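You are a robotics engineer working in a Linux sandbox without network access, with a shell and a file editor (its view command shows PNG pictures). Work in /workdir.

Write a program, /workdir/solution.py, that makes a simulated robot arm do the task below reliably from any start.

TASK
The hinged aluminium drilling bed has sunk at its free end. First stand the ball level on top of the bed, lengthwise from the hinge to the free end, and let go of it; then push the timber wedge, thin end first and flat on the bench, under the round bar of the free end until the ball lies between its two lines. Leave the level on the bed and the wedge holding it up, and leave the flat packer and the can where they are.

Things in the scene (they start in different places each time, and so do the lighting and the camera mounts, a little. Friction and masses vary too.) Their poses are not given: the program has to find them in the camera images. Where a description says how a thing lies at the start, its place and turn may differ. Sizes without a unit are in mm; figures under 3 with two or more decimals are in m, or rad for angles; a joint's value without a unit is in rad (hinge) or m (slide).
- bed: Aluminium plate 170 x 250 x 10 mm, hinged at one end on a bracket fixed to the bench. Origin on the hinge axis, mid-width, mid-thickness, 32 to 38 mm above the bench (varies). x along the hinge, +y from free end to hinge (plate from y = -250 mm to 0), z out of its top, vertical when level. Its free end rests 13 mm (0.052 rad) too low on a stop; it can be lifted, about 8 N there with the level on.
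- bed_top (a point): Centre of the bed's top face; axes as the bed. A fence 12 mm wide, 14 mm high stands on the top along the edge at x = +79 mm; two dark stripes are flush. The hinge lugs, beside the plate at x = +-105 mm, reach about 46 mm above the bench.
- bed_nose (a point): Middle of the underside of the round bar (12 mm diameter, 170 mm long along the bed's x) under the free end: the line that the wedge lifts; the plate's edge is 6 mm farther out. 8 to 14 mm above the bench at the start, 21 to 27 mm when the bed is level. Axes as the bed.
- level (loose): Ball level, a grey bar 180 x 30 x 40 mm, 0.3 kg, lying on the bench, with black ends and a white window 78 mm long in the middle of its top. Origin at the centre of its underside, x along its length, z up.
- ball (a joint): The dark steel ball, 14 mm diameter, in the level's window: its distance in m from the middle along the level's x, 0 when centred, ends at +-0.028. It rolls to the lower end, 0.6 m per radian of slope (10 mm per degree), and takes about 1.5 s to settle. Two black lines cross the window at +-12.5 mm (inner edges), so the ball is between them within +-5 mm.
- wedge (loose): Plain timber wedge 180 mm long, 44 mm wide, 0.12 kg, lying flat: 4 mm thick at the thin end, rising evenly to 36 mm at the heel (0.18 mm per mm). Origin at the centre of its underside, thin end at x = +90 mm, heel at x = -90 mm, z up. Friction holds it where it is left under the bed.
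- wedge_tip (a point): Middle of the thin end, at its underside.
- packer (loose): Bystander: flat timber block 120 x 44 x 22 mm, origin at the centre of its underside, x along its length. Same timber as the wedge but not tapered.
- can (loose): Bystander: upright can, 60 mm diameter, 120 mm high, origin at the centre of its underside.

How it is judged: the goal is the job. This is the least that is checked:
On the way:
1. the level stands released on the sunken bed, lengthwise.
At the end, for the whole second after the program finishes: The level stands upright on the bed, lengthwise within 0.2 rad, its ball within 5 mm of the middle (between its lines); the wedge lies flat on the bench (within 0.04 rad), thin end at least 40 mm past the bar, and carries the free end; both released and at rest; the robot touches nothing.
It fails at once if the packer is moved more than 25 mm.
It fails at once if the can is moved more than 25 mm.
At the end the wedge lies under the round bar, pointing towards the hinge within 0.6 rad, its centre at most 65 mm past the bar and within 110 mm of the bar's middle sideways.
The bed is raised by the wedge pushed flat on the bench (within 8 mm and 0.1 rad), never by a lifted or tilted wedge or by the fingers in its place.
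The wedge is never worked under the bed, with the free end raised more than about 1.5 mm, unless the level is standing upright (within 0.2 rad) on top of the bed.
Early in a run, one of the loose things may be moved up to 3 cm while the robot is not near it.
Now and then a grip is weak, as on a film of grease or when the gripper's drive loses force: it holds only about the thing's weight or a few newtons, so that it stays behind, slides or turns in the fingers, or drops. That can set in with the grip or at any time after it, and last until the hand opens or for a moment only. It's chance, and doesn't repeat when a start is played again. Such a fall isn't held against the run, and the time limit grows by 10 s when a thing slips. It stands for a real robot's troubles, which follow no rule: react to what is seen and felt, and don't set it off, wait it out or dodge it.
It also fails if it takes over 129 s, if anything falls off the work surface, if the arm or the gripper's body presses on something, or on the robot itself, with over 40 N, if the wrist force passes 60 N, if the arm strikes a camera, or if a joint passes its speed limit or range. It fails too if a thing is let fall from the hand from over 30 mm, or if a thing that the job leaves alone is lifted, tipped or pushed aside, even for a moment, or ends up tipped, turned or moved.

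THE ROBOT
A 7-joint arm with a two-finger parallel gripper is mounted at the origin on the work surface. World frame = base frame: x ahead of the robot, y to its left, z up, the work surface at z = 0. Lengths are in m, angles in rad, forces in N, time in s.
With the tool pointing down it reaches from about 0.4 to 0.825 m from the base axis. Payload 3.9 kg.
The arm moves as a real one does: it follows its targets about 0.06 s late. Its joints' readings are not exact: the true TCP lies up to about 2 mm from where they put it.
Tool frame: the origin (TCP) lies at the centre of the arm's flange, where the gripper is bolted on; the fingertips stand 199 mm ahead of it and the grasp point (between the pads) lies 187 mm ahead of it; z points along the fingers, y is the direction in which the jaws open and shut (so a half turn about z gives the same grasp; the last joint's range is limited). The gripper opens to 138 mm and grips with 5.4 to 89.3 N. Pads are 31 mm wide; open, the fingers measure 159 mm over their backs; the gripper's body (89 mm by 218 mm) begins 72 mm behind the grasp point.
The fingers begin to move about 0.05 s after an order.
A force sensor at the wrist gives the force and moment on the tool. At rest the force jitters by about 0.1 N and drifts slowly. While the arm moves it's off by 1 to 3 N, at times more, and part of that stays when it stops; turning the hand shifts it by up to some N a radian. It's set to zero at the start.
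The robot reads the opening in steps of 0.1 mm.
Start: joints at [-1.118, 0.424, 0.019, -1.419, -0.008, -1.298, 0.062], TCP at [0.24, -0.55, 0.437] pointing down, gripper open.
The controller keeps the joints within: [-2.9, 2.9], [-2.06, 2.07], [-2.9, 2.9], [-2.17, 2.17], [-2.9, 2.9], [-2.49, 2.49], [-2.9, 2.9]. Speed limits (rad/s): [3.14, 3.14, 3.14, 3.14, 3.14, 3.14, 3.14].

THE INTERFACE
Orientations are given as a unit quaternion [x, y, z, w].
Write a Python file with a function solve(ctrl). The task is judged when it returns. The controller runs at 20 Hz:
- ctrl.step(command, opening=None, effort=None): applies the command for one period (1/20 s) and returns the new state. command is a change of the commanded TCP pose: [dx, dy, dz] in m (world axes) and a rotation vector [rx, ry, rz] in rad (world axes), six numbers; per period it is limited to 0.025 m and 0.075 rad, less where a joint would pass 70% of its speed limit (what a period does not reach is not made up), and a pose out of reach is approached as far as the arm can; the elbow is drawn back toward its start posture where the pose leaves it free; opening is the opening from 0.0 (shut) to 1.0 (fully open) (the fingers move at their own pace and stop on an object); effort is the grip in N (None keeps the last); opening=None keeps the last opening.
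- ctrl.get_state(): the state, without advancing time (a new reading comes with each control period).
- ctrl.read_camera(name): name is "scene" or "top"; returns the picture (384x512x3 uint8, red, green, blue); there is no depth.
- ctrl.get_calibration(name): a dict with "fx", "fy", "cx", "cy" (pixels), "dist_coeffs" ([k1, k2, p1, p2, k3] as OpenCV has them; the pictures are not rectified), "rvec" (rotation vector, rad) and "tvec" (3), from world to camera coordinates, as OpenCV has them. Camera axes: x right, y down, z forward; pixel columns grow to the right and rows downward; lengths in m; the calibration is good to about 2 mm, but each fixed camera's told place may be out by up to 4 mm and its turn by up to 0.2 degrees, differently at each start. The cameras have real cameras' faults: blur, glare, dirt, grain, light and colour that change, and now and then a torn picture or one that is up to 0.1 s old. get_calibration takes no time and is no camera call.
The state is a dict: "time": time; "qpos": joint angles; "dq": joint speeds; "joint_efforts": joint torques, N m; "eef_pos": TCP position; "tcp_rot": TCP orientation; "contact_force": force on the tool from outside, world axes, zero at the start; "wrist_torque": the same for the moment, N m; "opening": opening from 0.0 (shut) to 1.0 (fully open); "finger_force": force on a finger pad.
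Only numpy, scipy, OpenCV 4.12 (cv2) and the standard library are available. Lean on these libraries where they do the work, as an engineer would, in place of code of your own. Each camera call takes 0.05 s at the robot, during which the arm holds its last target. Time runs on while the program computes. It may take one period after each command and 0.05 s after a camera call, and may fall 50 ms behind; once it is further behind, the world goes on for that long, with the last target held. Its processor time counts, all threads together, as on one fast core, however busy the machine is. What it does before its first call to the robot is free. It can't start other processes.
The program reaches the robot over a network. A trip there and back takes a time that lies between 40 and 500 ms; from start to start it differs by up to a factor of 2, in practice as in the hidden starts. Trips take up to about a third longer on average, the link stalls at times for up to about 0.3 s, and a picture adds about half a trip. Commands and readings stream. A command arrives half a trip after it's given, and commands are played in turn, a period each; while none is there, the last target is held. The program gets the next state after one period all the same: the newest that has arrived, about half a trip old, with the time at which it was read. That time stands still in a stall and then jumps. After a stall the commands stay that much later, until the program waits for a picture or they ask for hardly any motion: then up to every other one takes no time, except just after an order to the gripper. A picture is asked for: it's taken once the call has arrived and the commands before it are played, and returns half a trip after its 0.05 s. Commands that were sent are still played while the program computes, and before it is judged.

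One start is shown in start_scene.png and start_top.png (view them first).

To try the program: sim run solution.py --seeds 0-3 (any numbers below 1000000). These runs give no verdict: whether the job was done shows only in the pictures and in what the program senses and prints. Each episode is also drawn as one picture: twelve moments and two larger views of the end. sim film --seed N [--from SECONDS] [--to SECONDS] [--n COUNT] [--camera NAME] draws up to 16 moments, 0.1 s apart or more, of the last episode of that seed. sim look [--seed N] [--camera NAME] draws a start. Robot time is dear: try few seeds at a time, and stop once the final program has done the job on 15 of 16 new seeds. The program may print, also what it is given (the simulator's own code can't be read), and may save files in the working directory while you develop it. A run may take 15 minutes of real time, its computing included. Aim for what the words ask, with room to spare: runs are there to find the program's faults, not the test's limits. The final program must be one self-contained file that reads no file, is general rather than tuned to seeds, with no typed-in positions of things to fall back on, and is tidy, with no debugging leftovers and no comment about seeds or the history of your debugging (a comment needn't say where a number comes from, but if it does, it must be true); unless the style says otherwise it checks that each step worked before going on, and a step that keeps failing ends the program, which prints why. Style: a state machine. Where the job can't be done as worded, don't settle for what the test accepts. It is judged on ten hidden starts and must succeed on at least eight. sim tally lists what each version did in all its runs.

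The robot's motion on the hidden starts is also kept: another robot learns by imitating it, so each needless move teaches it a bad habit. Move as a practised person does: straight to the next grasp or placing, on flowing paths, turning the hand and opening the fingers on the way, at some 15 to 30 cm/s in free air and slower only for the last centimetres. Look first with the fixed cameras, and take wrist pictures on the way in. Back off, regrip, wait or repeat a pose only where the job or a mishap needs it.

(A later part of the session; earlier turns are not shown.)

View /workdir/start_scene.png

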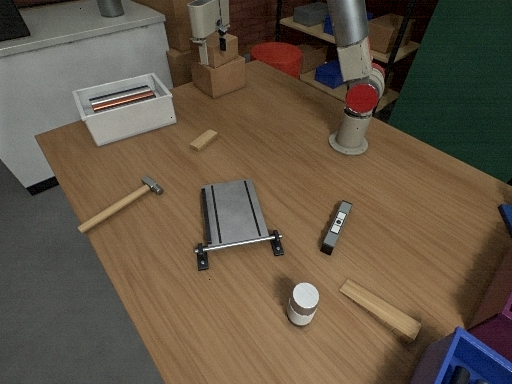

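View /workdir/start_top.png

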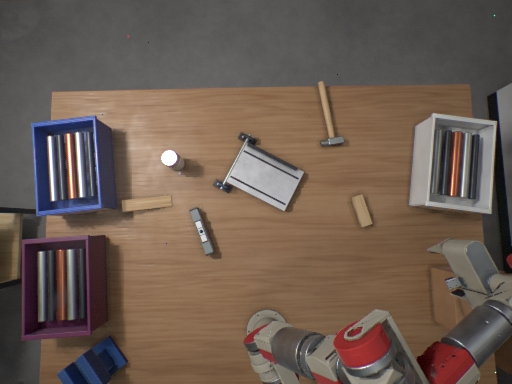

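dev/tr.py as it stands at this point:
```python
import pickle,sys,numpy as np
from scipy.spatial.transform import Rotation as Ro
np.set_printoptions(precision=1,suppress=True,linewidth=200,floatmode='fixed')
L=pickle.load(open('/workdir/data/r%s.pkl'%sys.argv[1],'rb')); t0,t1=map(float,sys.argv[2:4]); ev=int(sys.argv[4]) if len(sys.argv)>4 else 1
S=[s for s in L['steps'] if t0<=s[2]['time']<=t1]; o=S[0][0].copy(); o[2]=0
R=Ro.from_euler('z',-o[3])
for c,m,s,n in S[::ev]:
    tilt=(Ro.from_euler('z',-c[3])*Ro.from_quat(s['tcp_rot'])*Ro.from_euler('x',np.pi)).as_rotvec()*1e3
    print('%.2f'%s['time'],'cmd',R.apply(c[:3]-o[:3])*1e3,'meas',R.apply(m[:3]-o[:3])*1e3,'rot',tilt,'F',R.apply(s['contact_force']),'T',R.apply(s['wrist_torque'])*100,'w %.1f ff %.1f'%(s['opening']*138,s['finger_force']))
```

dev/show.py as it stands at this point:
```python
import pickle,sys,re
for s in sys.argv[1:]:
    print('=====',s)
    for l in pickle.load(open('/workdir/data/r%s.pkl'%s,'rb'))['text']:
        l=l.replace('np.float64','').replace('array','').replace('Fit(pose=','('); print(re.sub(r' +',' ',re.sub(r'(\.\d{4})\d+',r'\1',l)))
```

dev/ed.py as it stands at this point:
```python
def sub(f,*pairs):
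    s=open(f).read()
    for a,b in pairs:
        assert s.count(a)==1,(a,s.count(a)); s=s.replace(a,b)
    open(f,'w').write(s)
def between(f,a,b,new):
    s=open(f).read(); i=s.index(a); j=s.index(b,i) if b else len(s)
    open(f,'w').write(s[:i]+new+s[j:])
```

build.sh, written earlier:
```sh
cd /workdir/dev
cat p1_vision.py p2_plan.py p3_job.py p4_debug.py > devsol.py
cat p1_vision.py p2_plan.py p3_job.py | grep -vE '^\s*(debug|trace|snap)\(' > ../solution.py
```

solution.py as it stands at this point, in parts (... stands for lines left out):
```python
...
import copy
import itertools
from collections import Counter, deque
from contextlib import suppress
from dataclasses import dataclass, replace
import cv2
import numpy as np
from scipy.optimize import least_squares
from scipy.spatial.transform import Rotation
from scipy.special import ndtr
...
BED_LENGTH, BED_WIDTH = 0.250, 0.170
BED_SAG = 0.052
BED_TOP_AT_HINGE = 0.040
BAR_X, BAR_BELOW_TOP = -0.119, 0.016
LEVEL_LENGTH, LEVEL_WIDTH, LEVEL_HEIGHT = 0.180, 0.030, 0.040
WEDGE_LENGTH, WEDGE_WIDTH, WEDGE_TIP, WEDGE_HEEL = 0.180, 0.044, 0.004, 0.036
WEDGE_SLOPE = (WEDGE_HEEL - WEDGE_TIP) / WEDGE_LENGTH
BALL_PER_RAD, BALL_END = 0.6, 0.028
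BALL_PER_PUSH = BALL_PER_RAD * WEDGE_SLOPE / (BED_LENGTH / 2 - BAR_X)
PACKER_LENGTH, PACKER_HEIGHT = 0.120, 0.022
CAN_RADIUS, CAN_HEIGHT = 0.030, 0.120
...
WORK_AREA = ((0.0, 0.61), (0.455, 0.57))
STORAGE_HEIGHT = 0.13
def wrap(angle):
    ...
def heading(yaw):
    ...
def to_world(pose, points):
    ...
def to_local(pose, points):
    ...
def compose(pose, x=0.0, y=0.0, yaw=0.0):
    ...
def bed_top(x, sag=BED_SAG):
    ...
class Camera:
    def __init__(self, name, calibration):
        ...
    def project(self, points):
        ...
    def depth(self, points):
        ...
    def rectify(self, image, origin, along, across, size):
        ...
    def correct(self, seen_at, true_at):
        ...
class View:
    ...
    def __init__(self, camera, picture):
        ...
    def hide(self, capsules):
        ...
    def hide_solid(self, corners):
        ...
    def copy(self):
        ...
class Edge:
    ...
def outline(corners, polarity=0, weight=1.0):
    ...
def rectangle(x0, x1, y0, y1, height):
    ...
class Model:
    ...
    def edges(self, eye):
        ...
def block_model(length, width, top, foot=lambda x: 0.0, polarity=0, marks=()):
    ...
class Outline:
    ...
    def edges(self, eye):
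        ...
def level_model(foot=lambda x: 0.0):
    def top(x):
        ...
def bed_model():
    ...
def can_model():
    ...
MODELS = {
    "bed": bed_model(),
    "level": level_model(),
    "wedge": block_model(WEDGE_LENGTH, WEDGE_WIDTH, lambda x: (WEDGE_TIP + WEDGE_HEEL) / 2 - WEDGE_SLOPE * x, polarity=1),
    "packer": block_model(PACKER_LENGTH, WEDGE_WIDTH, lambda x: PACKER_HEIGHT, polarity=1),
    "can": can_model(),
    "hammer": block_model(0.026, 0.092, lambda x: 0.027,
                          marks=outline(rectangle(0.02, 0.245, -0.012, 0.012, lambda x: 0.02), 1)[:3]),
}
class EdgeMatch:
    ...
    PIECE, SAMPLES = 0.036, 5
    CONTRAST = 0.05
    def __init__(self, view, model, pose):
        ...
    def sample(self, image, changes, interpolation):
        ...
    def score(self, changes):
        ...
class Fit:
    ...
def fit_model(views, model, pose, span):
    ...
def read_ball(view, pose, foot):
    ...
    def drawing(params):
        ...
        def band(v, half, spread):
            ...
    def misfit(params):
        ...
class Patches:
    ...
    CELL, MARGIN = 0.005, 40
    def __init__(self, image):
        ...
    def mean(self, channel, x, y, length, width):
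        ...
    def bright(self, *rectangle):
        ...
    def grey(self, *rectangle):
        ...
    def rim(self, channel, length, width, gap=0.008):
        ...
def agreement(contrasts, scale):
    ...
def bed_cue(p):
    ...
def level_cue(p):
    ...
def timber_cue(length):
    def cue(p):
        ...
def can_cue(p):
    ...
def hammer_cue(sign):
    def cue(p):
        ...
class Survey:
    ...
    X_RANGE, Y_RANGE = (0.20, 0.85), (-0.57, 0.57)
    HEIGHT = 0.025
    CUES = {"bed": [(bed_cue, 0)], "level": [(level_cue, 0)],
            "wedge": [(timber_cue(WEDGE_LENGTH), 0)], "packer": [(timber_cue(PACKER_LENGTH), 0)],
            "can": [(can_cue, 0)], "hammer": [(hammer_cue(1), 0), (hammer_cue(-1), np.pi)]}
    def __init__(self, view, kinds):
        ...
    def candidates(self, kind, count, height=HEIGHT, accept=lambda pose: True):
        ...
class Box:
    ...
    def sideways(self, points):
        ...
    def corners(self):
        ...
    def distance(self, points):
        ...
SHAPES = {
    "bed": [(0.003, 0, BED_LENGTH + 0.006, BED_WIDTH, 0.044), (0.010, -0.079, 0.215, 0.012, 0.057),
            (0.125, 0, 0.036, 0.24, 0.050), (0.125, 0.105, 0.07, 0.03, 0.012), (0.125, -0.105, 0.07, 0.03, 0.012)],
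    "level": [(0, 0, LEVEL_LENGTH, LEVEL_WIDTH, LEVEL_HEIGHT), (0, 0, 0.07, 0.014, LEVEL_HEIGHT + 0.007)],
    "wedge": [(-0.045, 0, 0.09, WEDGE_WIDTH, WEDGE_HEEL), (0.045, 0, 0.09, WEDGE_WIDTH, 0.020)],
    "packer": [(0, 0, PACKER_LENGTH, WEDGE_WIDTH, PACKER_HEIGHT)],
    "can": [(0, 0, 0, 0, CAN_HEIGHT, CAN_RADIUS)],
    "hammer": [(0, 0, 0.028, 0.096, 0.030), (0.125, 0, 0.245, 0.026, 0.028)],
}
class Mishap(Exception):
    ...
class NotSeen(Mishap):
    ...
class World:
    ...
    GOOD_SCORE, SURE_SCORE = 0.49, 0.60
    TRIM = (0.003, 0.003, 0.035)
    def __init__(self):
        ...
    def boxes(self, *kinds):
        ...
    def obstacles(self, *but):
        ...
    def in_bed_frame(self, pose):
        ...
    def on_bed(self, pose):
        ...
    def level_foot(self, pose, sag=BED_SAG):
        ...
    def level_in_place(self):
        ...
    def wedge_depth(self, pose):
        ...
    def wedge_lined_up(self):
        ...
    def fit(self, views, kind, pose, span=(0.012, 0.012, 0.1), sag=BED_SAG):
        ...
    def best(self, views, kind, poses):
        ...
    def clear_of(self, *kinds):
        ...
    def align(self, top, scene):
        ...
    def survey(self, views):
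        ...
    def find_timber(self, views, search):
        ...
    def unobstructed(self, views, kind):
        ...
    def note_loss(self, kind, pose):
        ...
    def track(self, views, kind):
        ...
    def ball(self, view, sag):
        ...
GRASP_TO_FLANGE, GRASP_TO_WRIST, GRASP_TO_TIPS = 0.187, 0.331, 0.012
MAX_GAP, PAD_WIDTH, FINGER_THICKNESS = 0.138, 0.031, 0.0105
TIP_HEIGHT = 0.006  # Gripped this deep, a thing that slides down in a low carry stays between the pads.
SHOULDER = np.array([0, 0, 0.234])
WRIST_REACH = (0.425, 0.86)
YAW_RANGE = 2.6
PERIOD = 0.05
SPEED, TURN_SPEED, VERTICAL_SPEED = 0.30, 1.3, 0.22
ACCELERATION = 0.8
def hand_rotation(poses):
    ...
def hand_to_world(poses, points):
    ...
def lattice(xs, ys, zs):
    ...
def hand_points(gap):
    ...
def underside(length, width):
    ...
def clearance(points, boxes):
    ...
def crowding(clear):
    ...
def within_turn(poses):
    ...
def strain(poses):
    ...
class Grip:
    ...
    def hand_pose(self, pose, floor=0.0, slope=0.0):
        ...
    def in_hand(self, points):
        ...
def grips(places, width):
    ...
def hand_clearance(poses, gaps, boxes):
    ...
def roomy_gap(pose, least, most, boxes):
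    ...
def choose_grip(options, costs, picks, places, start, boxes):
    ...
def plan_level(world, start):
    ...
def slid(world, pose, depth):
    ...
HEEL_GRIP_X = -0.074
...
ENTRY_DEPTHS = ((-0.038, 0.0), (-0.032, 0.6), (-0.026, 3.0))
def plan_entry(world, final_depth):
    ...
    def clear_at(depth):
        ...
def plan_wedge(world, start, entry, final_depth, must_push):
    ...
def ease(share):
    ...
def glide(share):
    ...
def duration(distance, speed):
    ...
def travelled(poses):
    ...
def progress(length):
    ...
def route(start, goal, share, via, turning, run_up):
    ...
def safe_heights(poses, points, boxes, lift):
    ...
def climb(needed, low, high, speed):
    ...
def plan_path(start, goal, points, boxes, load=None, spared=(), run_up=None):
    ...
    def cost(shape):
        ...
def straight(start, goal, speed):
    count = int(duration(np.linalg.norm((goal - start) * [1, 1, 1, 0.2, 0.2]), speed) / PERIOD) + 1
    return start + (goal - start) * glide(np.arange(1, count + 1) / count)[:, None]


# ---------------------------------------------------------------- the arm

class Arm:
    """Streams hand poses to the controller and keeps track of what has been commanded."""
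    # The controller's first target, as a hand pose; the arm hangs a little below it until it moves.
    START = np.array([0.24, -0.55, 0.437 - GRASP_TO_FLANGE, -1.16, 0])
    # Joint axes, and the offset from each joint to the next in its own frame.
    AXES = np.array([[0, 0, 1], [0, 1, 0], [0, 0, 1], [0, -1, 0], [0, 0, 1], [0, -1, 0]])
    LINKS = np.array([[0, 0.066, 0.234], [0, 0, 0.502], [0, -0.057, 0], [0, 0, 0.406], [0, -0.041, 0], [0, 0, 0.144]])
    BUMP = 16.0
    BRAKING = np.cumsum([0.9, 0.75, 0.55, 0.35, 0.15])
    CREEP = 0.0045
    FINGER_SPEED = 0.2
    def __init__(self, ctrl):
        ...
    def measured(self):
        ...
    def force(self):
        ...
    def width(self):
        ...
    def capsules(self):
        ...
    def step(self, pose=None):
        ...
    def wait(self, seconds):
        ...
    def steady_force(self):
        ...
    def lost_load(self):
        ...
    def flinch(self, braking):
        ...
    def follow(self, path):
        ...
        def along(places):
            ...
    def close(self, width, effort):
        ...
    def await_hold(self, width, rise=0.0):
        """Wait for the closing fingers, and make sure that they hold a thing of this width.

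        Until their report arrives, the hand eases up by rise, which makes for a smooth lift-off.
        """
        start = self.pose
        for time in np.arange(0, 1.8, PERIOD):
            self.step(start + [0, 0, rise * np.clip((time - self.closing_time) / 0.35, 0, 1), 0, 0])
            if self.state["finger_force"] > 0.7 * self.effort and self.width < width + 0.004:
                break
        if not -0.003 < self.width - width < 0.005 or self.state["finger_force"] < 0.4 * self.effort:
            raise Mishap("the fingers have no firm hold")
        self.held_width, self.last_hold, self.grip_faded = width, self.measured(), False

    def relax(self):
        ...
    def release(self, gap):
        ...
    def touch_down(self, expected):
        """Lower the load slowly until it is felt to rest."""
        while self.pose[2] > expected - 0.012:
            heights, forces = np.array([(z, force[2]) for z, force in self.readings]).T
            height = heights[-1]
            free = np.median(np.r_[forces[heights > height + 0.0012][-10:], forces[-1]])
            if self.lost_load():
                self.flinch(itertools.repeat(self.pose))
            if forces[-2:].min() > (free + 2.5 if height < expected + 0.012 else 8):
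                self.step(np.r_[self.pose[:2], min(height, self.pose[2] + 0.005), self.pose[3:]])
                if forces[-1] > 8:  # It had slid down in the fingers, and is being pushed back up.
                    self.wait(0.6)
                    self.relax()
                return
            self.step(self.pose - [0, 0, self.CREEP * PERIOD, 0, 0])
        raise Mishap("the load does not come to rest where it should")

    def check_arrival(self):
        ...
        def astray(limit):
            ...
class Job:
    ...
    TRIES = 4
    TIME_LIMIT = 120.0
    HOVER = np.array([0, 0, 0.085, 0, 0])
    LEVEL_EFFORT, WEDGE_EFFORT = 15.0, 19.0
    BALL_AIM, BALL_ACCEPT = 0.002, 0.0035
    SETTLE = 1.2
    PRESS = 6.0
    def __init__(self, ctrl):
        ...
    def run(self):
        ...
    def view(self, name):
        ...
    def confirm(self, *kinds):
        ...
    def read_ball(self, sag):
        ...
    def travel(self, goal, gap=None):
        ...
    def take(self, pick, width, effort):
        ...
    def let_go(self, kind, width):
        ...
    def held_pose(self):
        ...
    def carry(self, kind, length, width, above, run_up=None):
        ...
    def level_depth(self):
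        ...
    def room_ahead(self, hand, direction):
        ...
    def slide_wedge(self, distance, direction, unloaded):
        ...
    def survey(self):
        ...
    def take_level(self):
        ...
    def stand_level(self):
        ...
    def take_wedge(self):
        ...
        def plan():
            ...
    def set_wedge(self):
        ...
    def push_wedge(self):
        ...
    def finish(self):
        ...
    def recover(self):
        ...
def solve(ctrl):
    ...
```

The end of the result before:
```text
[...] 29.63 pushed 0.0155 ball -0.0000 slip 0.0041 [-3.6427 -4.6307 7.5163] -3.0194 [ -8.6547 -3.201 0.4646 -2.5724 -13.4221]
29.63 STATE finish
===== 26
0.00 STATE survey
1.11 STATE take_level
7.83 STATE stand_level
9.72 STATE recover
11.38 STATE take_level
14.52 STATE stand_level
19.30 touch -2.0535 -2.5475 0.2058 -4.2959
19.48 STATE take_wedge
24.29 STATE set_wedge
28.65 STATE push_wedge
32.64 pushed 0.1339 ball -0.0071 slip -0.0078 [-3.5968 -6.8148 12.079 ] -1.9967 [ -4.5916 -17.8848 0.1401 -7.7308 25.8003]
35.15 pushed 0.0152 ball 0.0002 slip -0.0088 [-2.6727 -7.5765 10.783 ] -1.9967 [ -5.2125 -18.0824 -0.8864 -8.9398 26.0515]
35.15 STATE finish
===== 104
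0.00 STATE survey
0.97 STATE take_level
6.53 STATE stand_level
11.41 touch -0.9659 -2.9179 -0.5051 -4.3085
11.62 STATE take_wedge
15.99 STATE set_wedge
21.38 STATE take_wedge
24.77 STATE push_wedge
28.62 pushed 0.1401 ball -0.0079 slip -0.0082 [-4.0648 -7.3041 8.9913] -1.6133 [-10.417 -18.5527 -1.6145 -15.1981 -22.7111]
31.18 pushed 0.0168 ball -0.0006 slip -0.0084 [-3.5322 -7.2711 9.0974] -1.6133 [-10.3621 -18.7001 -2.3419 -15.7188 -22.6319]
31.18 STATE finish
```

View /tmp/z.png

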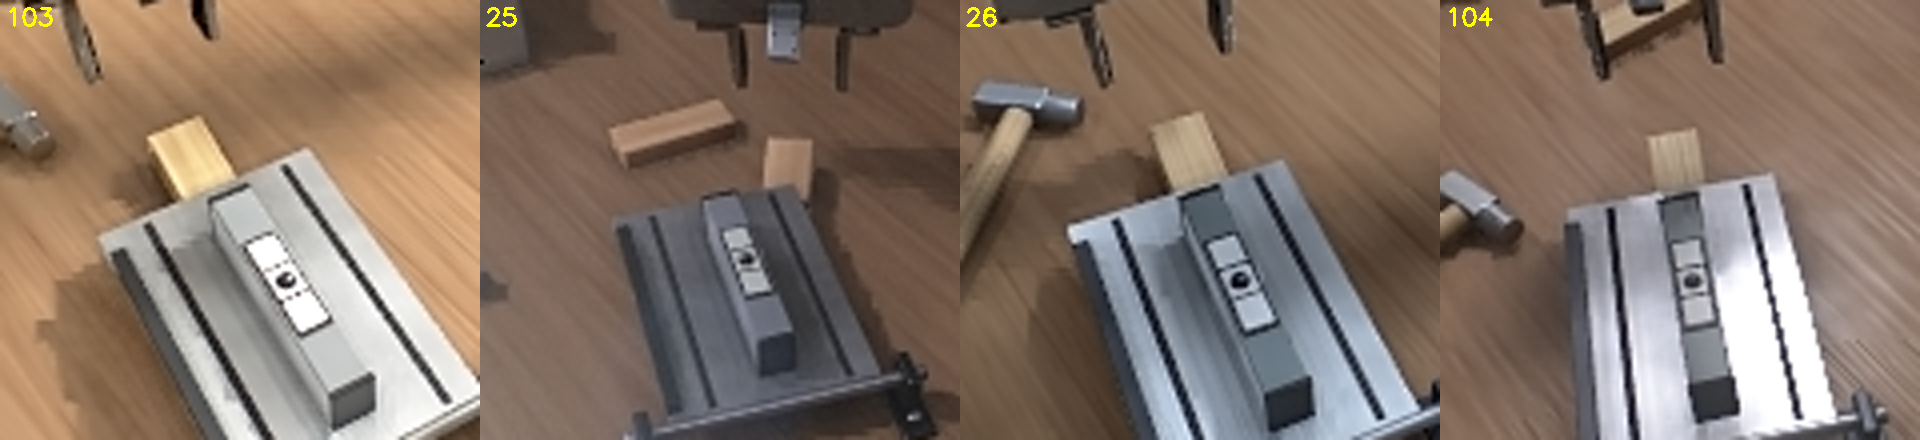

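```bash
cd /workdir/dev && python3 tr.py 26 8.2 10.2 | cut -c1-160;  python3 show.py 100 | grep -E 'STATE|closed'; python3 tr.py 100 6.3 8.6 | cut -c1-160
```

```text
8.22 cmd [ 0.0  0.0 18.0] meas [ 5.1  5.2 19.1] rot [ 1.3 -3.3 14.3] F [ 0.1  0.2 -1.7] T [ 2.5 -3.9 -0.3] w 100.0 ff 0.0
8.24 cmd [ 0.0  0.0 18.0] meas [ 5.0  5.4 19.1] rot [ 0.9 -3.1 14.8] F [-0.2  0.0 -1.5] T [ 0.9 -1.8  0.1] w 99.6 ff 0.0
8.29 cmd [ 0.0  0.0 18.0] meas [ 4.6  5.1 19.0] rot [ 0.8 -3.3 13.7] F [ 0.3  0.4 -1.1] T [ 8.0 -5.0 -1.1] w 92.5 ff 0.0
8.38 cmd [ 0.0  0.0 18.6] meas [ 2.5  2.7 18.8] rot [-0.2 -2.5  8.0] F [ 0.1  0.3 -1.5] T [ 0.2 -4.1 -1.2] w 72.6 ff 0.0
8.43 cmd [ 0.0  0.0 19.1] meas [ 1.2  1.8 18.5] rot [-0.1 -1.5  4.9] F [-0.2  0.3 -1.2] T [ 2.1 -0.8 -0.5] w 59.4 ff 0.0
8.47 cmd [ 0.0  0.0 19.7] meas [ 0.4  1.1 18.4] rot [ 0.0 -0.9  2.8] F [-0.1  0.4 -1.4] T [ 1.3 -2.9 -1.6] w 48.1 ff 0.0
8.52 cmd [ 0.0  0.0 20.3] meas [ 0.0 -0.2 18.2] rot [-0.9 -2.4 -2.9] F [-0.2 -1.2 -1.2] T [-8.1  0.7 -1.1] w 34.5 ff 0.0
8.57 cmd [ 0.0  0.0 20.9] meas [-0.3 -1.1 18.2] rot [-1.2 -3.8 -4.0] F [ 0.5 -0.6  1.4] T [  0.3 -16.1  -1.1] w 30.1 ff 15.0
8.63 cmd [ 0.0  0.0 22.0] meas [-0.5 -1.2 18.2] rot [-1.3 -3.8 -4.0] F [ 1.2 -0.5  2.7] T [ -6.0 -27.6  -1.7] w 30.1 ff 15.0
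8.68 cmd [ 0.0  0.0 22.2] meas [-0.7 -1.1 18.2] rot [-1.5 -3.7 -3.9] F [ 1.8 -0.7  4.4] T [ -9.8 -36.1  -1.4] w 30.1 ff 15.0
8.73 cmd [ 0.0  0.0 23.7] meas [-0.9 -0.9 18.1] rot [-1.6 -3.4 -2.2] F [ 2.2 -1.7  2.8] T [-13.4 -28.1  -0.1] w 30.0 ff 14.9
8.78 cmd [ 0.0  0.0 26.9] meas [-2.5  0.1 17.3] rot [ 0.5  0.5 -2.3] F [ 0.1 -0.6 -1.4] T [ -9.5 -12.3   0.2] w 30.1 ff 11.1
8.83 cmd [ 0.1 -0.1 32.1] meas [-4.0  1.0 17.2] rot [ 2.4  4.3 -2.7] F [-0.4 -0.1 -3.0] T [-1.2 -2.7  0.8] w 30.1 ff 10.5
8.88 cmd [ 0.7 -0.5 39.0] meas [-4.1  1.2 17.6] rot [ 2.8  5.6 -4.6] F [-0.3 -0.4 -2.3] T [-6.3  3.1 -1.7] w 30.1 ff 10.5
8.92 cmd [ 1.8 -1.4 47.0] meas [-3.8  1.2 17.9] rot [ 3.0  5.8 -9.1] F [-0.4 -0.2 -2.9] T [-1.8  1.6 -0.9] w 30.1 ff 10.5
8.98 cmd [ 3.6 -2.8 55.3] meas [-3.5  1.2 18.5] rot [  3.3   6.5 -17.0] F [-0.2 -0.0 -2.3] T [-3.2  2.3 -1.3] w 30.1 ff 10.5
9.03 cmd [ 6.3 -4.9 63.2] meas [-3.3  1.2 18.9] rot [  3.5   6.7 -28.6] F [-0.4  0.0 -2.4] T [-3.9  1.8 -0.2] w 30.1 ff 10.5
9.07 cmd [10.0 -7.8 69.9] meas [-3.1  1.2 19.3] rot [  3.7   6.9 -44.3] F [-0.2 -0.1 -2.4] T [-2.8  2.9 -1.0] w 30.1 ff 10.5
9.14 cmd [ 14.7 -11.4  75.0] meas [-2.7  1.2 19.9] rot [  4.0   7.1 -64.2] F [-0.3 -0.1 -2.6] T [-6.8 -0.3 -1.0] w 30.1 ff 10.5
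9.18 cmd [ 20.3 -15.8  78.1] meas [-2.6  1.2 20.4] rot [  4.4   7.1 -88.3] F [ 0.2  0.1 -3.7] T [-5.7 -2.7 -1.5] w 30.1 ff 10.5
9.23 cmd [ 26.9 -21.1  79.4] meas [-2.4  1.2 22.7] rot [   4.7    6.6 -116.6] F [ 0.2  0.4 -3.8] T [ 6.1 -4.5  0.6] w 30.1 ff 10.5
9.28 cmd [ 34.3 -27.0  79.6] meas [-2.4  1.1 27.5] rot [   4.7    6.6 -148.0] F [-0.6  0.2 -4.4] T [ 5.7 -1.3 -1.2] w 30.1 ff 10.5
9.33 cmd [ 42.4 -33.6  79.6] meas [-2.1  0.9 34.3] rot [   5.0    7.0 -181.8] F [-0.8 -0.2 -3.8] T [ 7.4 -1.7  0.4] w 30.1 ff 10.5
9.38 cmd [ 51.0 -40.7  79.6] meas [-1.7  0.6 42.3] rot [   5.8    8.2 -217.3] F [-1.7  0.8 -2.1] T [14.1  8.6 -1.2] w 30.0 ff 10.5
9.43 cmd [ 59.9 -48.2  79.6] meas [ 0.1 -0.2 50.6] rot [   5.5    7.4 -250.2] F [-1.1  0.2 -2.7] T [12.6  3.0 -3.0] w 29.7 ff 10.3
9.48 cmd [ 69.0 -55.9  79.6] meas [ 3.2 -1.6 59.2] rot [   3.9    5.8 -276.8] F [-0.6 -0.2 -0.2] T [-0.1  3.8 -0.2] w 11.7 ff 0.0
9.53 cmd [ 77.0 -62.8  89.5] meas [ 6.8 -3.3 65.8] rot [   2.1    4.0 -299.0] F [-1.0  0.3  0.0] T [-3.2  0.7 -1.5] w 4.8 ff 0.0
9.57 cmd [ 83.7 -68.7  97.8] meas [11.6 -5.8 72.1] rot [   1.8    1.4 -310.3] F [0.8 1.9 0.1] T [16.0 -4.4 -0.4] w 1.7 ff 0.0
9.62 cmd [ 88.6 -73.0 103.8] meas [ 16.5 -10.4  76.7] rot [   0.8   -1.1 -312.1] F [-0.6 -0.7 -1.8] T [-2.4 -0.5 -0.5] w 0.5 ff 0.0
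9.68 cmd [ 91.7 -75.7 107.7] meas [ 22.5 -15.4  81.1] rot [  -0.9   -5.7 -302.1] F [-1.7  0.9  0.4] T [ 1.5 12.3 -0.3] w 0.4 ff 0.0
9.72 cmd [ 93.1 -76.9 109.3] meas [ 30.6 -20.8  82.7] rot [  -2.5  -10.4 -277.8] F [-0.6  0.5 -0.0] T [-0.9 -3.7 -0.9] w 0.4 ff 0.0
9.79 cmd [ 93.1 -76.9 109.3] meas [ 40.8 -28.4  83.0] rot [  -1.6  -13.5 -232.5] F [-0.6  2.0 -1.4] T [ 9.3  1.4 -0.9] w 0.4 ff 0.0
9.81 cmd [ 93.1 -76.9 109.3] meas [ 43.5 -30.7  83.0] rot [  -1.5  -14.1 -220.5] F [-0.9  1.4 -0.3] T [ 7.7  7.0 -0.4] w 0.4 ff 0.0
9.86 cmd [ 93.1 -76.9 109.3] meas [ 52.1 -38.0  83.0] rot [  -1.9  -16.8 -182.8] F [-0.5  0.2 -1.0] T [ 3.5  0.5 -0.4] w 0.4 ff 0.0
9.91 cmd [ 93.1 -76.9 109.3] meas [ 61.2 -45.5  83.1] rot [  -1.9  -19.7 -143.6] F [ 0.3  0.1 -2.0] T [ 4.0 -1.5 -2.2] w 0.4 ff 0.0
9.98 cmd [ 93.1 -76.9 109.3] meas [ 74.4 -56.4  87.2] rot [ -1.3 -26.2 -87.9] F [ 2.7  0.9 -7.2] T [  4.1 -16.8  -0.2] w 0.4 ff 0.0
10.03 cmd [ 93.1 -76.9 109.3] meas [ 81.8 -64.6  97.5] rot [ -4.5 -29.7 -57.5] F [ 0.4 -0.1  0.7] T [ 0.5  0.3 -0.9] w 0.4 ff 0.0
10.08 cmd [ 93.1 -76.9 109.3] meas [ 88.7 -72.4 105.6] rot [ -9.8 -35.3 -34.5] F [ 2.4 -1.0  1.0] T [ -7.4 -16.6  -0.7] w 0.4 ff 0.0
10.12 cmd [ 93.1 -76.9 109.3] meas [ 90.7 -76.2 109.0] rot [-10.3 -36.7 -23.6] F [ 2.6 -1.5  0.1] T [ -7.2 -18.6  -0.8] w 0.4 ff 0.0
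10.18 cmd [ 93.1 -76.9 109.3] meas [ 90.5 -81.8 112.8] rot [-10.5 -33.1 -13.6] F [ 0.4 -1.6  0.4] T [-5.6 -2.1 -0.6] w 0.4 ff 0.0
0.00 STATE survey
0.83 STATE take_level
5.97 STATE stand_level
6.61 closed 0.0301 15.1839 0.0011 0.0004
7.66 STATE recover
9.15 STATE take_level
12.22 STATE stand_level
12.87 closed 0.0300 14.9941 0.0017 0.0003
16.81 STATE take_wedge
21.33 STATE set_wedge
21.85 closed 0.0442 19.0117 0.0017 0.0003
23.95 STATE push_wedge
29.69 STATE finish
6.35 cmd [ 0.0  0.0 18.0] meas [ 0.3  1.4 19.0] rot [ 1.8 -0.6  0.3] F [ 0.1 -0.1 -1.0] T [-0.3  0.4 -0.1] w 94.1 ff 0.0
6.39 cmd [ 0.0  0.0 18.0] meas [ 0.2  1.2 19.0] rot [ 1.8 -0.5  0.3] F [-0.1 -0.2 -1.2] T [0.3 1.4 0.9] w 85.1 ff 0.0
6.44 cmd [ 0.0  0.0 18.0] meas [ 0.1  0.9 19.0] rot [ 1.8 -0.3  0.4] F [-0.0 -0.3 -1.2] T [-2.0  1.8 -0.1] w 72.6 ff 0.0
6.50 cmd [ 0.0  0.0 18.0] meas [ 0.1  0.6 18.9] rot [ 1.5 -0.3  0.4] F [-0.1 -0.0 -1.0] T [-0.0  1.5 -0.2] w 57.1 ff 0.0
6.56 cmd [ 0.0  0.0 18.6] meas [ 0.1 -0.0 18.6] rot [ 0.5 -0.3  0.3] F [ 0.1 -0.4 -1.0] T [-2.9  1.0 -0.0] w 41.4 ff 0.0
6.61 cmd [ 0.0  0.0 19.1] meas [-0.0  0.5 18.4] rot [ 2.6  0.4 -1.9] F [-1.3  0.1 -2.0] T [-9.4 11.5 -7.2] w 30.1 ff 15.2
6.66 cmd [-0.0 -0.0 22.0] meas [-0.0  0.5 18.4] rot [3.1 0.4 3.3] F [-0.1  0.3  0.8] T [1.5 0.2 0.4] w 30.1 ff 14.9
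6.70 cmd [-0.0 -0.0 22.2] meas [-0.0  0.5 18.4] rot [3.3 0.4 3.3] F [-0.2  0.4  2.7] T [-2.5  0.6  0.6] w 30.1 ff 14.9
6.75 cmd [-0.0 -0.0 23.7] meas [-0.0  0.5 18.4] rot [3.9 0.5 3.3] F [-0.2  0.3  3.7] T [-0.5  0.9  2.3] w 30.1 ff 14.9
6.80 cmd [-0.0 -0.0 26.9] meas [-0.0  0.5 18.4] rot [4.3 0.6 3.3] F [-0.3  0.3  5.6] T [-3.3  1.3  0.7] w 30.1 ff 14.9
6.85 cmd [ 0.1  0.2 32.1] meas [-0.0  0.5 18.4] rot [4.8 0.7 3.9] F [-0.1  0.4  6.4] T [-2.4 -5.1  0.7] w 30.1 ff 14.9
6.88 cmd [ 0.4  0.8 39.0] meas [-0.0  0.5 18.4] rot [5.2 0.8 5.8] F [-0.2  0.4  5.9] T [-0.4 -2.5  1.4] w 30.1 ff 14.9
6.93 cmd [ 1.0  2.1 47.0] meas [-0.0  0.4 18.5] rot [ 5.5  1.0 10.0] F [-0.2  1.9  3.8] T [33.9 -1.0 -0.0] w 30.1 ff 14.9
6.98 cmd [ 2.1  4.4 55.3] meas [ 0.1 -1.2 18.4] rot [ 0.7  0.4 16.3] F [-0.3  1.5  3.4] T [38.0 11.4 -0.2] w 30.1 ff 14.9
7.05 cmd [ 3.7  7.7 63.2] meas [ 0.5 -3.7 18.6] rot [-6.4 -0.8 25.5] F [ 0.2  0.4 -1.0] T [20.7 10.7 -0.2] w 30.1 ff 14.9
7.11 cmd [ 5.9 12.2 70.0] meas [ 0.7 -5.2 19.1] rot [-11.2  -1.7  36.3] F [ 0.0  0.2 -6.0] T [5.3 3.7 0.2] w 30.0 ff 15.0
7.15 cmd [ 8.8 17.8 75.1] meas [ 1.1 -6.4 21.4] rot [-14.6  -2.5  53.6] F [ 0.3 -0.4 -6.1] T [-1.1  2.1  0.1] w 30.0 ff 15.0
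7.19 cmd [12.3 24.6 78.2] meas [ 1.4 -6.9 25.7] rot [-17.1  -3.5  74.3] F [ 0.1 -0.8 -5.4] T [-1.9  0.8 -0.2] w 30.0 ff 15.0
7.25 cmd [16.6 32.4 79.5] meas [ 1.7 -6.2 34.0] rot [-17.4  -3.9  97.1] F [ 0.9 -0.8 -5.1] T [-4.9  2.6 -0.8] w 30.0 ff 15.0
7.31 cmd [21.7 41.2 79.7] meas [ 1.8 -4.0 43.5] rot [-15.4  -3.2 121.2] F [ 0.4 -0.8 -3.8] T [-1.9  1.9  0.4] w 30.0 ff 15.0
7.35 cmd [27.4 50.9 79.7] meas [ 1.9 -2.0 50.7] rot [-14.5  -2.7 147.6] F [ 0.1 -1.3 -4.7] T [-5.8  1.6  0.5] w 29.6 ff 14.8
7.38 cmd [33.8 61.0 79.7] meas [ 2.1  0.4 56.5] rot [-13.4  -1.7 175.7] F [-0.7 -0.8 -2.1] T [-9.8  7.9 -0.0] w 16.4 ff 0.0
7.44 cmd [40.1 70.4 89.6] meas [ 4.0  6.1 65.8] rot [-10.5   0.2 194.3] F [-0.8 -0.2 -0.3] T [-0.2  4.4  0.8] w 4.8 ff 0.0
7.49 cmd [45.5 78.3 97.9] meas [ 6.4 11.4 71.8] rot [-10.0   1.8 203.9] F [-1.0 -0.5  0.2] T [-4.3  3.8  0.0] w 1.6 ff 0.0
7.55 cmd [ 49.6  84.0 103.9] meas [10.0 19.0 77.4] rot [ -8.0   5.0 199.2] F [-1.0 -0.9 -0.4] T [-10.9   4.4  -0.7] w 0.5 ff 0.0
7.60 cmd [ 52.2  87.7 107.8] meas [13.9 27.6 81.0] rot [ -4.2   8.4 187.5] F [0.0 0.1 0.5] T [-2.6  4.8 -0.9] w 0.4 ff 0.0
7.66 cmd [ 53.3  89.2 109.4] meas [19.4 38.3 81.8] rot [ -2.6  12.4 160.8] F [-0.1 -0.8 -1.3] T [1.9 5.3 0.4] w 0.4 ff 0.0
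7.70 cmd [ 53.3  89.2 109.4] meas [24.1 45.6 82.0] rot [ -4.0  14.5 135.9] F [ 0.3 -1.4 -1.2] T [-6.4  2.4  0.6] w 0.4 ff 0.0
7.74 cmd [ 53.3  89.2 109.4] meas [29.2 53.6 82.0] rot [ -4.7  16.8 109.5] F [ 1.0  0.1 -3.1] T [ 2.0 -0.7  1.2] w 0.4 ff 0.0
7.79 cmd [ 53.3  89.2 109.4] meas [35.8 63.4 86.2] rot [-4.2 20.7 77.1] F [-0.3  0.4 -6.4] T [-1.0  5.9  0.1] w 0.4 ff 0.0
7.86 cmd [ 53.3  89.2 109.4] meas [46.0 77.0 99.5] rot [ 4.0 25.3 38.5] F [0.7 0.6 1.5] T [-0.2 -4.6 -0.3] w 0.4 ff 0.0
7.91 cmd [ 53.3  89.2 109.4] meas [ 53.3  84.7 106.2] rot [ 8.9 28.1 13.7] F [1.0 3.4 1.1] T [26.8 -3.4 -0.8] w 0.4 ff 0.0
7.95 cmd [ 53.3  89.2 109.4] meas [ 58.7  87.0 109.8] rot [ 8.6 26.0 -2.6] F [1.9 1.1 0.9] T [  6.6 -18.9  -1.6] w 0.4 ff 0.0
7.98 cmd [ 53.3  89.2 109.4] meas [ 61.5  87.7 111.6] rot [  7.6  25.0 -11.0] F [1.5 0.2 0.8] T [ -1.0 -14.9  -1.2] w 0.4 ff 0.0
8.03 cmd [ 53.3  89.2 109.4] meas [ 63.2  88.2 112.2] rot [  7.1  24.1 -15.8] F [ 1.8  0.5 -0.6] T [  5.5 -17.7  -1.1] w 0.4 ff 0.0
8.11 cmd [ 53.3  89.2 109.4] meas [ 60.3  86.6 111.1] rot [ -0.3  24.7 -12.1] F [ 1.5 -0.6 -1.2] T [ -1.6 -12.6  -0.0] w 0.4 ff 0.0
8.15 cmd [ 53.3  89.2 109.4] meas [ 56.3  85.5 110.3] rot [-5.9 26.2 -5.7] F [ 1.5 -0.8 -1.2] T [ -2.2 -14.1   0.2] w 0.4 ff 0.0
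8.19 cmd [ 54.2  88.1 109.7] meas [ 53.0  85.5 109.7] rot [-6.5 26.6  2.6] F [ 2.1 -0.1 -2.3] T [  2.6 -19.5   0.8] w 0.4 ff 0.0
8.26 cmd [ 55.4  86.6 110.1] meas [ 47.8  85.8 109.7] rot [-7.2 28.4 13.6] F [-4.0 -0.1 -1.0] T [-3.4 34.0  0.3] w 0.4 ff 0.0
8.29 cmd [ 56.3  85.5 110.3] meas [ 47.6  86.3 109.8] rot [-6.6 28.4 16.6] F [-1.4  0.1 -1.2] T [ 1.4 10.8  0.7] w 0.4 ff 0.0
8.35 cmd [ 56.3  85.5 110.3] meas [ 49.9  86.9 109.7] rot [-5.1 28.4 13.0] F [ 0.1 -0.3 -1.3] T [-0.9  0.2 -1.0] w 0.4 ff 0.0
8.41 cmd [ 56.3  85.5 110.3] meas [ 51.9  87.4 109.5] rot [-4.2 28.7  9.2] F [-0.6 -0.2 -1.6] T [-1.2  2.5 -0.6] w 0.4 ff 0.0
8.45 cmd [ 56.3  85.5 110.3] meas [ 53.3  87.7 109.5] rot [-3.6 28.7  6.8] F [ 0.3  0.0 -1.5] T [-1.8 -5.1 -0.7] w 0.4 ff 0.0
8.49 cmd [ 56.3  85.5 110.3] meas [ 54.5  87.9 109.5] rot [-2.8 28.1  4.8] F [ 2.6  0.2 -1.2] T [  2.0 -27.4   1.1] w 0.4 ff 0.0
8.56 cmd [ 56.3  85.5 110.3] meas [ 53.5  88.1 109.5] rot [-2.5 28.7  5.0] F [-0.4 -0.4 -1.1] T [-2.7  1.5 -0.5] w 0.4 ff 0.0
8.60 cmd [ 56.3  85.5 110.3] meas [ 53.1  88.3 109.5] rot [-1.5 28.4  5.6] F [-0.3 -0.1 -1.5] T [-0.6  0.9  1.5] w 0.4 ff 0.0
```

```bash
cd /workdir/dev && python3 - <<'P'
from ed import *
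sub('p3_job.py',("    BUMP = 16.0\n","    BUMP, FIRM_TOUCH, LIGHT_TOUCH = 16.0, 8.0, 2.5\n"),
("(free + 2.5 if height < expected + 0.012 else 8)","(free + self.LIGHT_TOUCH if height < expected + 0.012 else self.FIRM_TOUCH)"),
("if forces[-1] > 8:  #","if forces[-1] > self.FIRM_TOUCH:  #"),
('self.state["finger_force"] > 0.7 * self.effort','self.state["finger_force"] > 0.5 * self.effort'))
P
sh build.sh; cd ..; python3 -m pyflakes solution.py 2>&1 | head; python3 - <<'P'
import ast,re,collections
src=open('solution.py').read(); t=ast.parse(src)
words=collections.Counter(re.findall(r'[A-Za-z_]\w*',src))
for n in ast.walk(t):
    names=[]
    if isinstance(n,(ast.FunctionDef,ast.ClassDef)): names=[n.name]
    elif isinstance(n,ast.Name) and isinstance(n.ctx,ast.Store): names=[n.id]
    elif isinstance(n,ast.alias): names=[n.asname or n.name]
    elif isinstance(n,ast.Attribute) and isinstance(n.ctx,ast.Store): names=[n.attr]
    for x in names:
        if words[x]<2: print('single use',x)
for f in ast.walk(t):
    if isinstance(f,ast.FunctionDef):
        st={n.id for n in ast.walk(f) if isinstance(n,ast.Name) and isinstance(n.ctx,ast.Store)}|{a.arg for a in f.args.args}
        ld={n.id for n in ast.walk(f) if isinstance(n,ast.Name) and isinstance(n.ctx,ast.Load)}
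        if st-ld-{'_','self'}: print(f.name,st-ld)
print(max(map(len,src.splitlines())),len(src.splitlines()),[i+1 for i,l in enumerate(src.splitlines()) if len(l)>125])
P
grep -nE 'debug|trace|snap|seed|open\(|pickle' solution.py; sed -n '/^class Arm/,/^class Job/p' solution.py | sed -n 45,175p
```

```text
single use solve
single use BALL_END
edges {'eye'}
126 1382 [800]
        bars = [([0, -0.085, z], [0, 0.085, z], 0.034) for z in (0.095, 0.125, 0.155)]
        bars += [([-0.045, 0, 0.085], [-0.04, 0, 0.1], 0.022)]
        bars += [([0, y, 0], [0, y, 0.07], 0.016) for y in np.array([-1, 1]) * (self.width + FINGER_THICKNESS) / 2]
        return arm + [(*hand_to_world(self.measured(), np.array(bar[:2]))[0], bar[2]) for bar in bars]

    def step(self, pose=None):
        pose = self.pose if pose is None else np.array(pose)
        flanges = hand_to_world([self.pose, pose], np.array([[0, 0, GRASP_TO_FLANGE]]))[:, 0]
        turn = (hand_rotation(pose) * hand_rotation(self.pose).inv()).as_rotvec()
        state = self.ctrl.step(np.r_[flanges[1] - flanges[0], turn], opening=self.gap / MAX_GAP, effort=self.effort)
        fresh = state["time"] > self.state["time"]
        self.state, self.pose = state, pose
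        if fresh:
            self.readings.append((self.measured()[2], self.force))
        if self.held_width and not self.lost_load():
            self.last_hold = self.measured()
            self.grip_faded |= self.state["finger_force"] < 0.4 * self.effort

    def wait(self, seconds):
        for _ in range(round(seconds / PERIOD)):
            self.step()

    def steady_force(self):
        """The force that has lasted for three readings; a stall of the link gives single spikes."""
        return min(np.linalg.norm(force) for _, force in list(self.readings)[-3:])

    def lost_load(self):
        return self.held_width is not None and self.width < self.held_width - 0.003

    def flinch(self, braking):
        """The load is gone: come to a stop along these poses, and rise so as not to press on it."""
        height = self.pose[2]
        for pose, share in zip(braking, self.BRAKING):
            self.step(np.r_[pose[:2], max(pose[2], height + 0.011 * share), pose[3:]])
        raise Mishap("the load slipped out of the fingers")

    def follow(self, path):
        """Play a path. If the load is lost, stop; if the hand meets something, back away from it."""
        def along(places):
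            return np.column_stack([np.interp(places, np.arange(len(path)), column) for column in path.T])
        for index, pose in enumerate(path):
            self.step(pose)
            if self.lost_load():
                self.flinch(along(index + self.BRAKING))
            distances = np.linalg.norm(path[:index + 1, :3] - self.measured()[:3], axis=1)
            if distances[0] > 0.008 and self.steady_force() > self.BUMP:
                back = 0 if self.held_width else max(distances.argmin() - 6, 0)
                for pose in along(index + (back - index) * ease(np.linspace(0, 1, int(1.5 * (index - back)) + 2))):
                    self.step(pose)
                raise Mishap("the hand met something on its way")

    def close(self, width, effort):
        self.closing_time = (self.gap - width) / self.FINGER_SPEED + 0.1
        self.gap, self.effort = 0.0, effort
        self.step()

    def await_hold(self, width, rise=0.0):
        """Wait for the closing fingers, and make sure that they hold a thing of this width.

        Until their report arrives, the hand eases up by rise, which makes for a smooth lift-off.
        """
        start = self.pose
        for time in np.arange(0, 1.8, PERIOD):
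            self.step(start + [0, 0, rise * np.clip((time - self.closing_time) / 0.35, 0, 1), 0, 0])
            if self.state["finger_force"] > 0.5 * self.effort and self.width < width + 0.004:
                break
        if not -0.003 < self.width - width < 0.005 or self.state["finger_force"] < 0.4 * self.effort:
            raise Mishap("the fingers have no firm hold")
        self.held_width, self.last_hold, self.grip_faded = width, self.measured(), False

    def relax(self):
        """Under load the arm lags its target, and would make that up with a lunge once the load is gone."""
        start, rest = self.pose, self.measured()
        rest[2] = max(rest[2], start[2])
        for share in (0.3, 0.7, 1.0):
            self.step(start + share * (rest - start))

    def release(self, gap):
        self.gap, self.held_width = gap, None
        self.wait(0.15)

    def touch_down(self, expected):
        """Lower the load slowly until it is felt to rest."""
        while self.pose[2] > expected - 0.012:
            heights, forces = np.array([(z, force[2]) for z, force in self.readings]).T
            height = heights[-1]
            free = np.median(np.r_[forces[heights > height + 0.0012][-10:], forces[-1]])
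            if self.lost_load():
                self.flinch(itertools.repeat(self.pose))
            if forces[-2:].min() > (free + self.LIGHT_TOUCH if height < expected + 0.012 else self.FIRM_TOUCH):
                self.step(np.r_[self.pose[:2], min(height, self.pose[2] + 0.005), self.pose[3:]])
                if forces[-1] > self.FIRM_TOUCH:  # It had slid down in the fingers, and is being pushed back up.
                    self.wait(0.6)
                    self.relax()
                return
            self.step(self.pose - [0, 0, self.CREEP * PERIOD, 0, 0])
        raise Mishap("the load does not come to rest where it should")

    def check_arrival(self):
        """With a free hand at rest: adopt the measured pose if the controller could not follow the commands."""
        def astray(limit):
            return np.linalg.norm((self.measured() - self.pose) * [1, 1, 1, 0.2, 0.2]) > limit
        if astray(0.012):
            self.wait(0.8)
            if astray(0.008):
                self.pose = self.measured()


# ---------------------------------------------------------------- the job

class Job:
```

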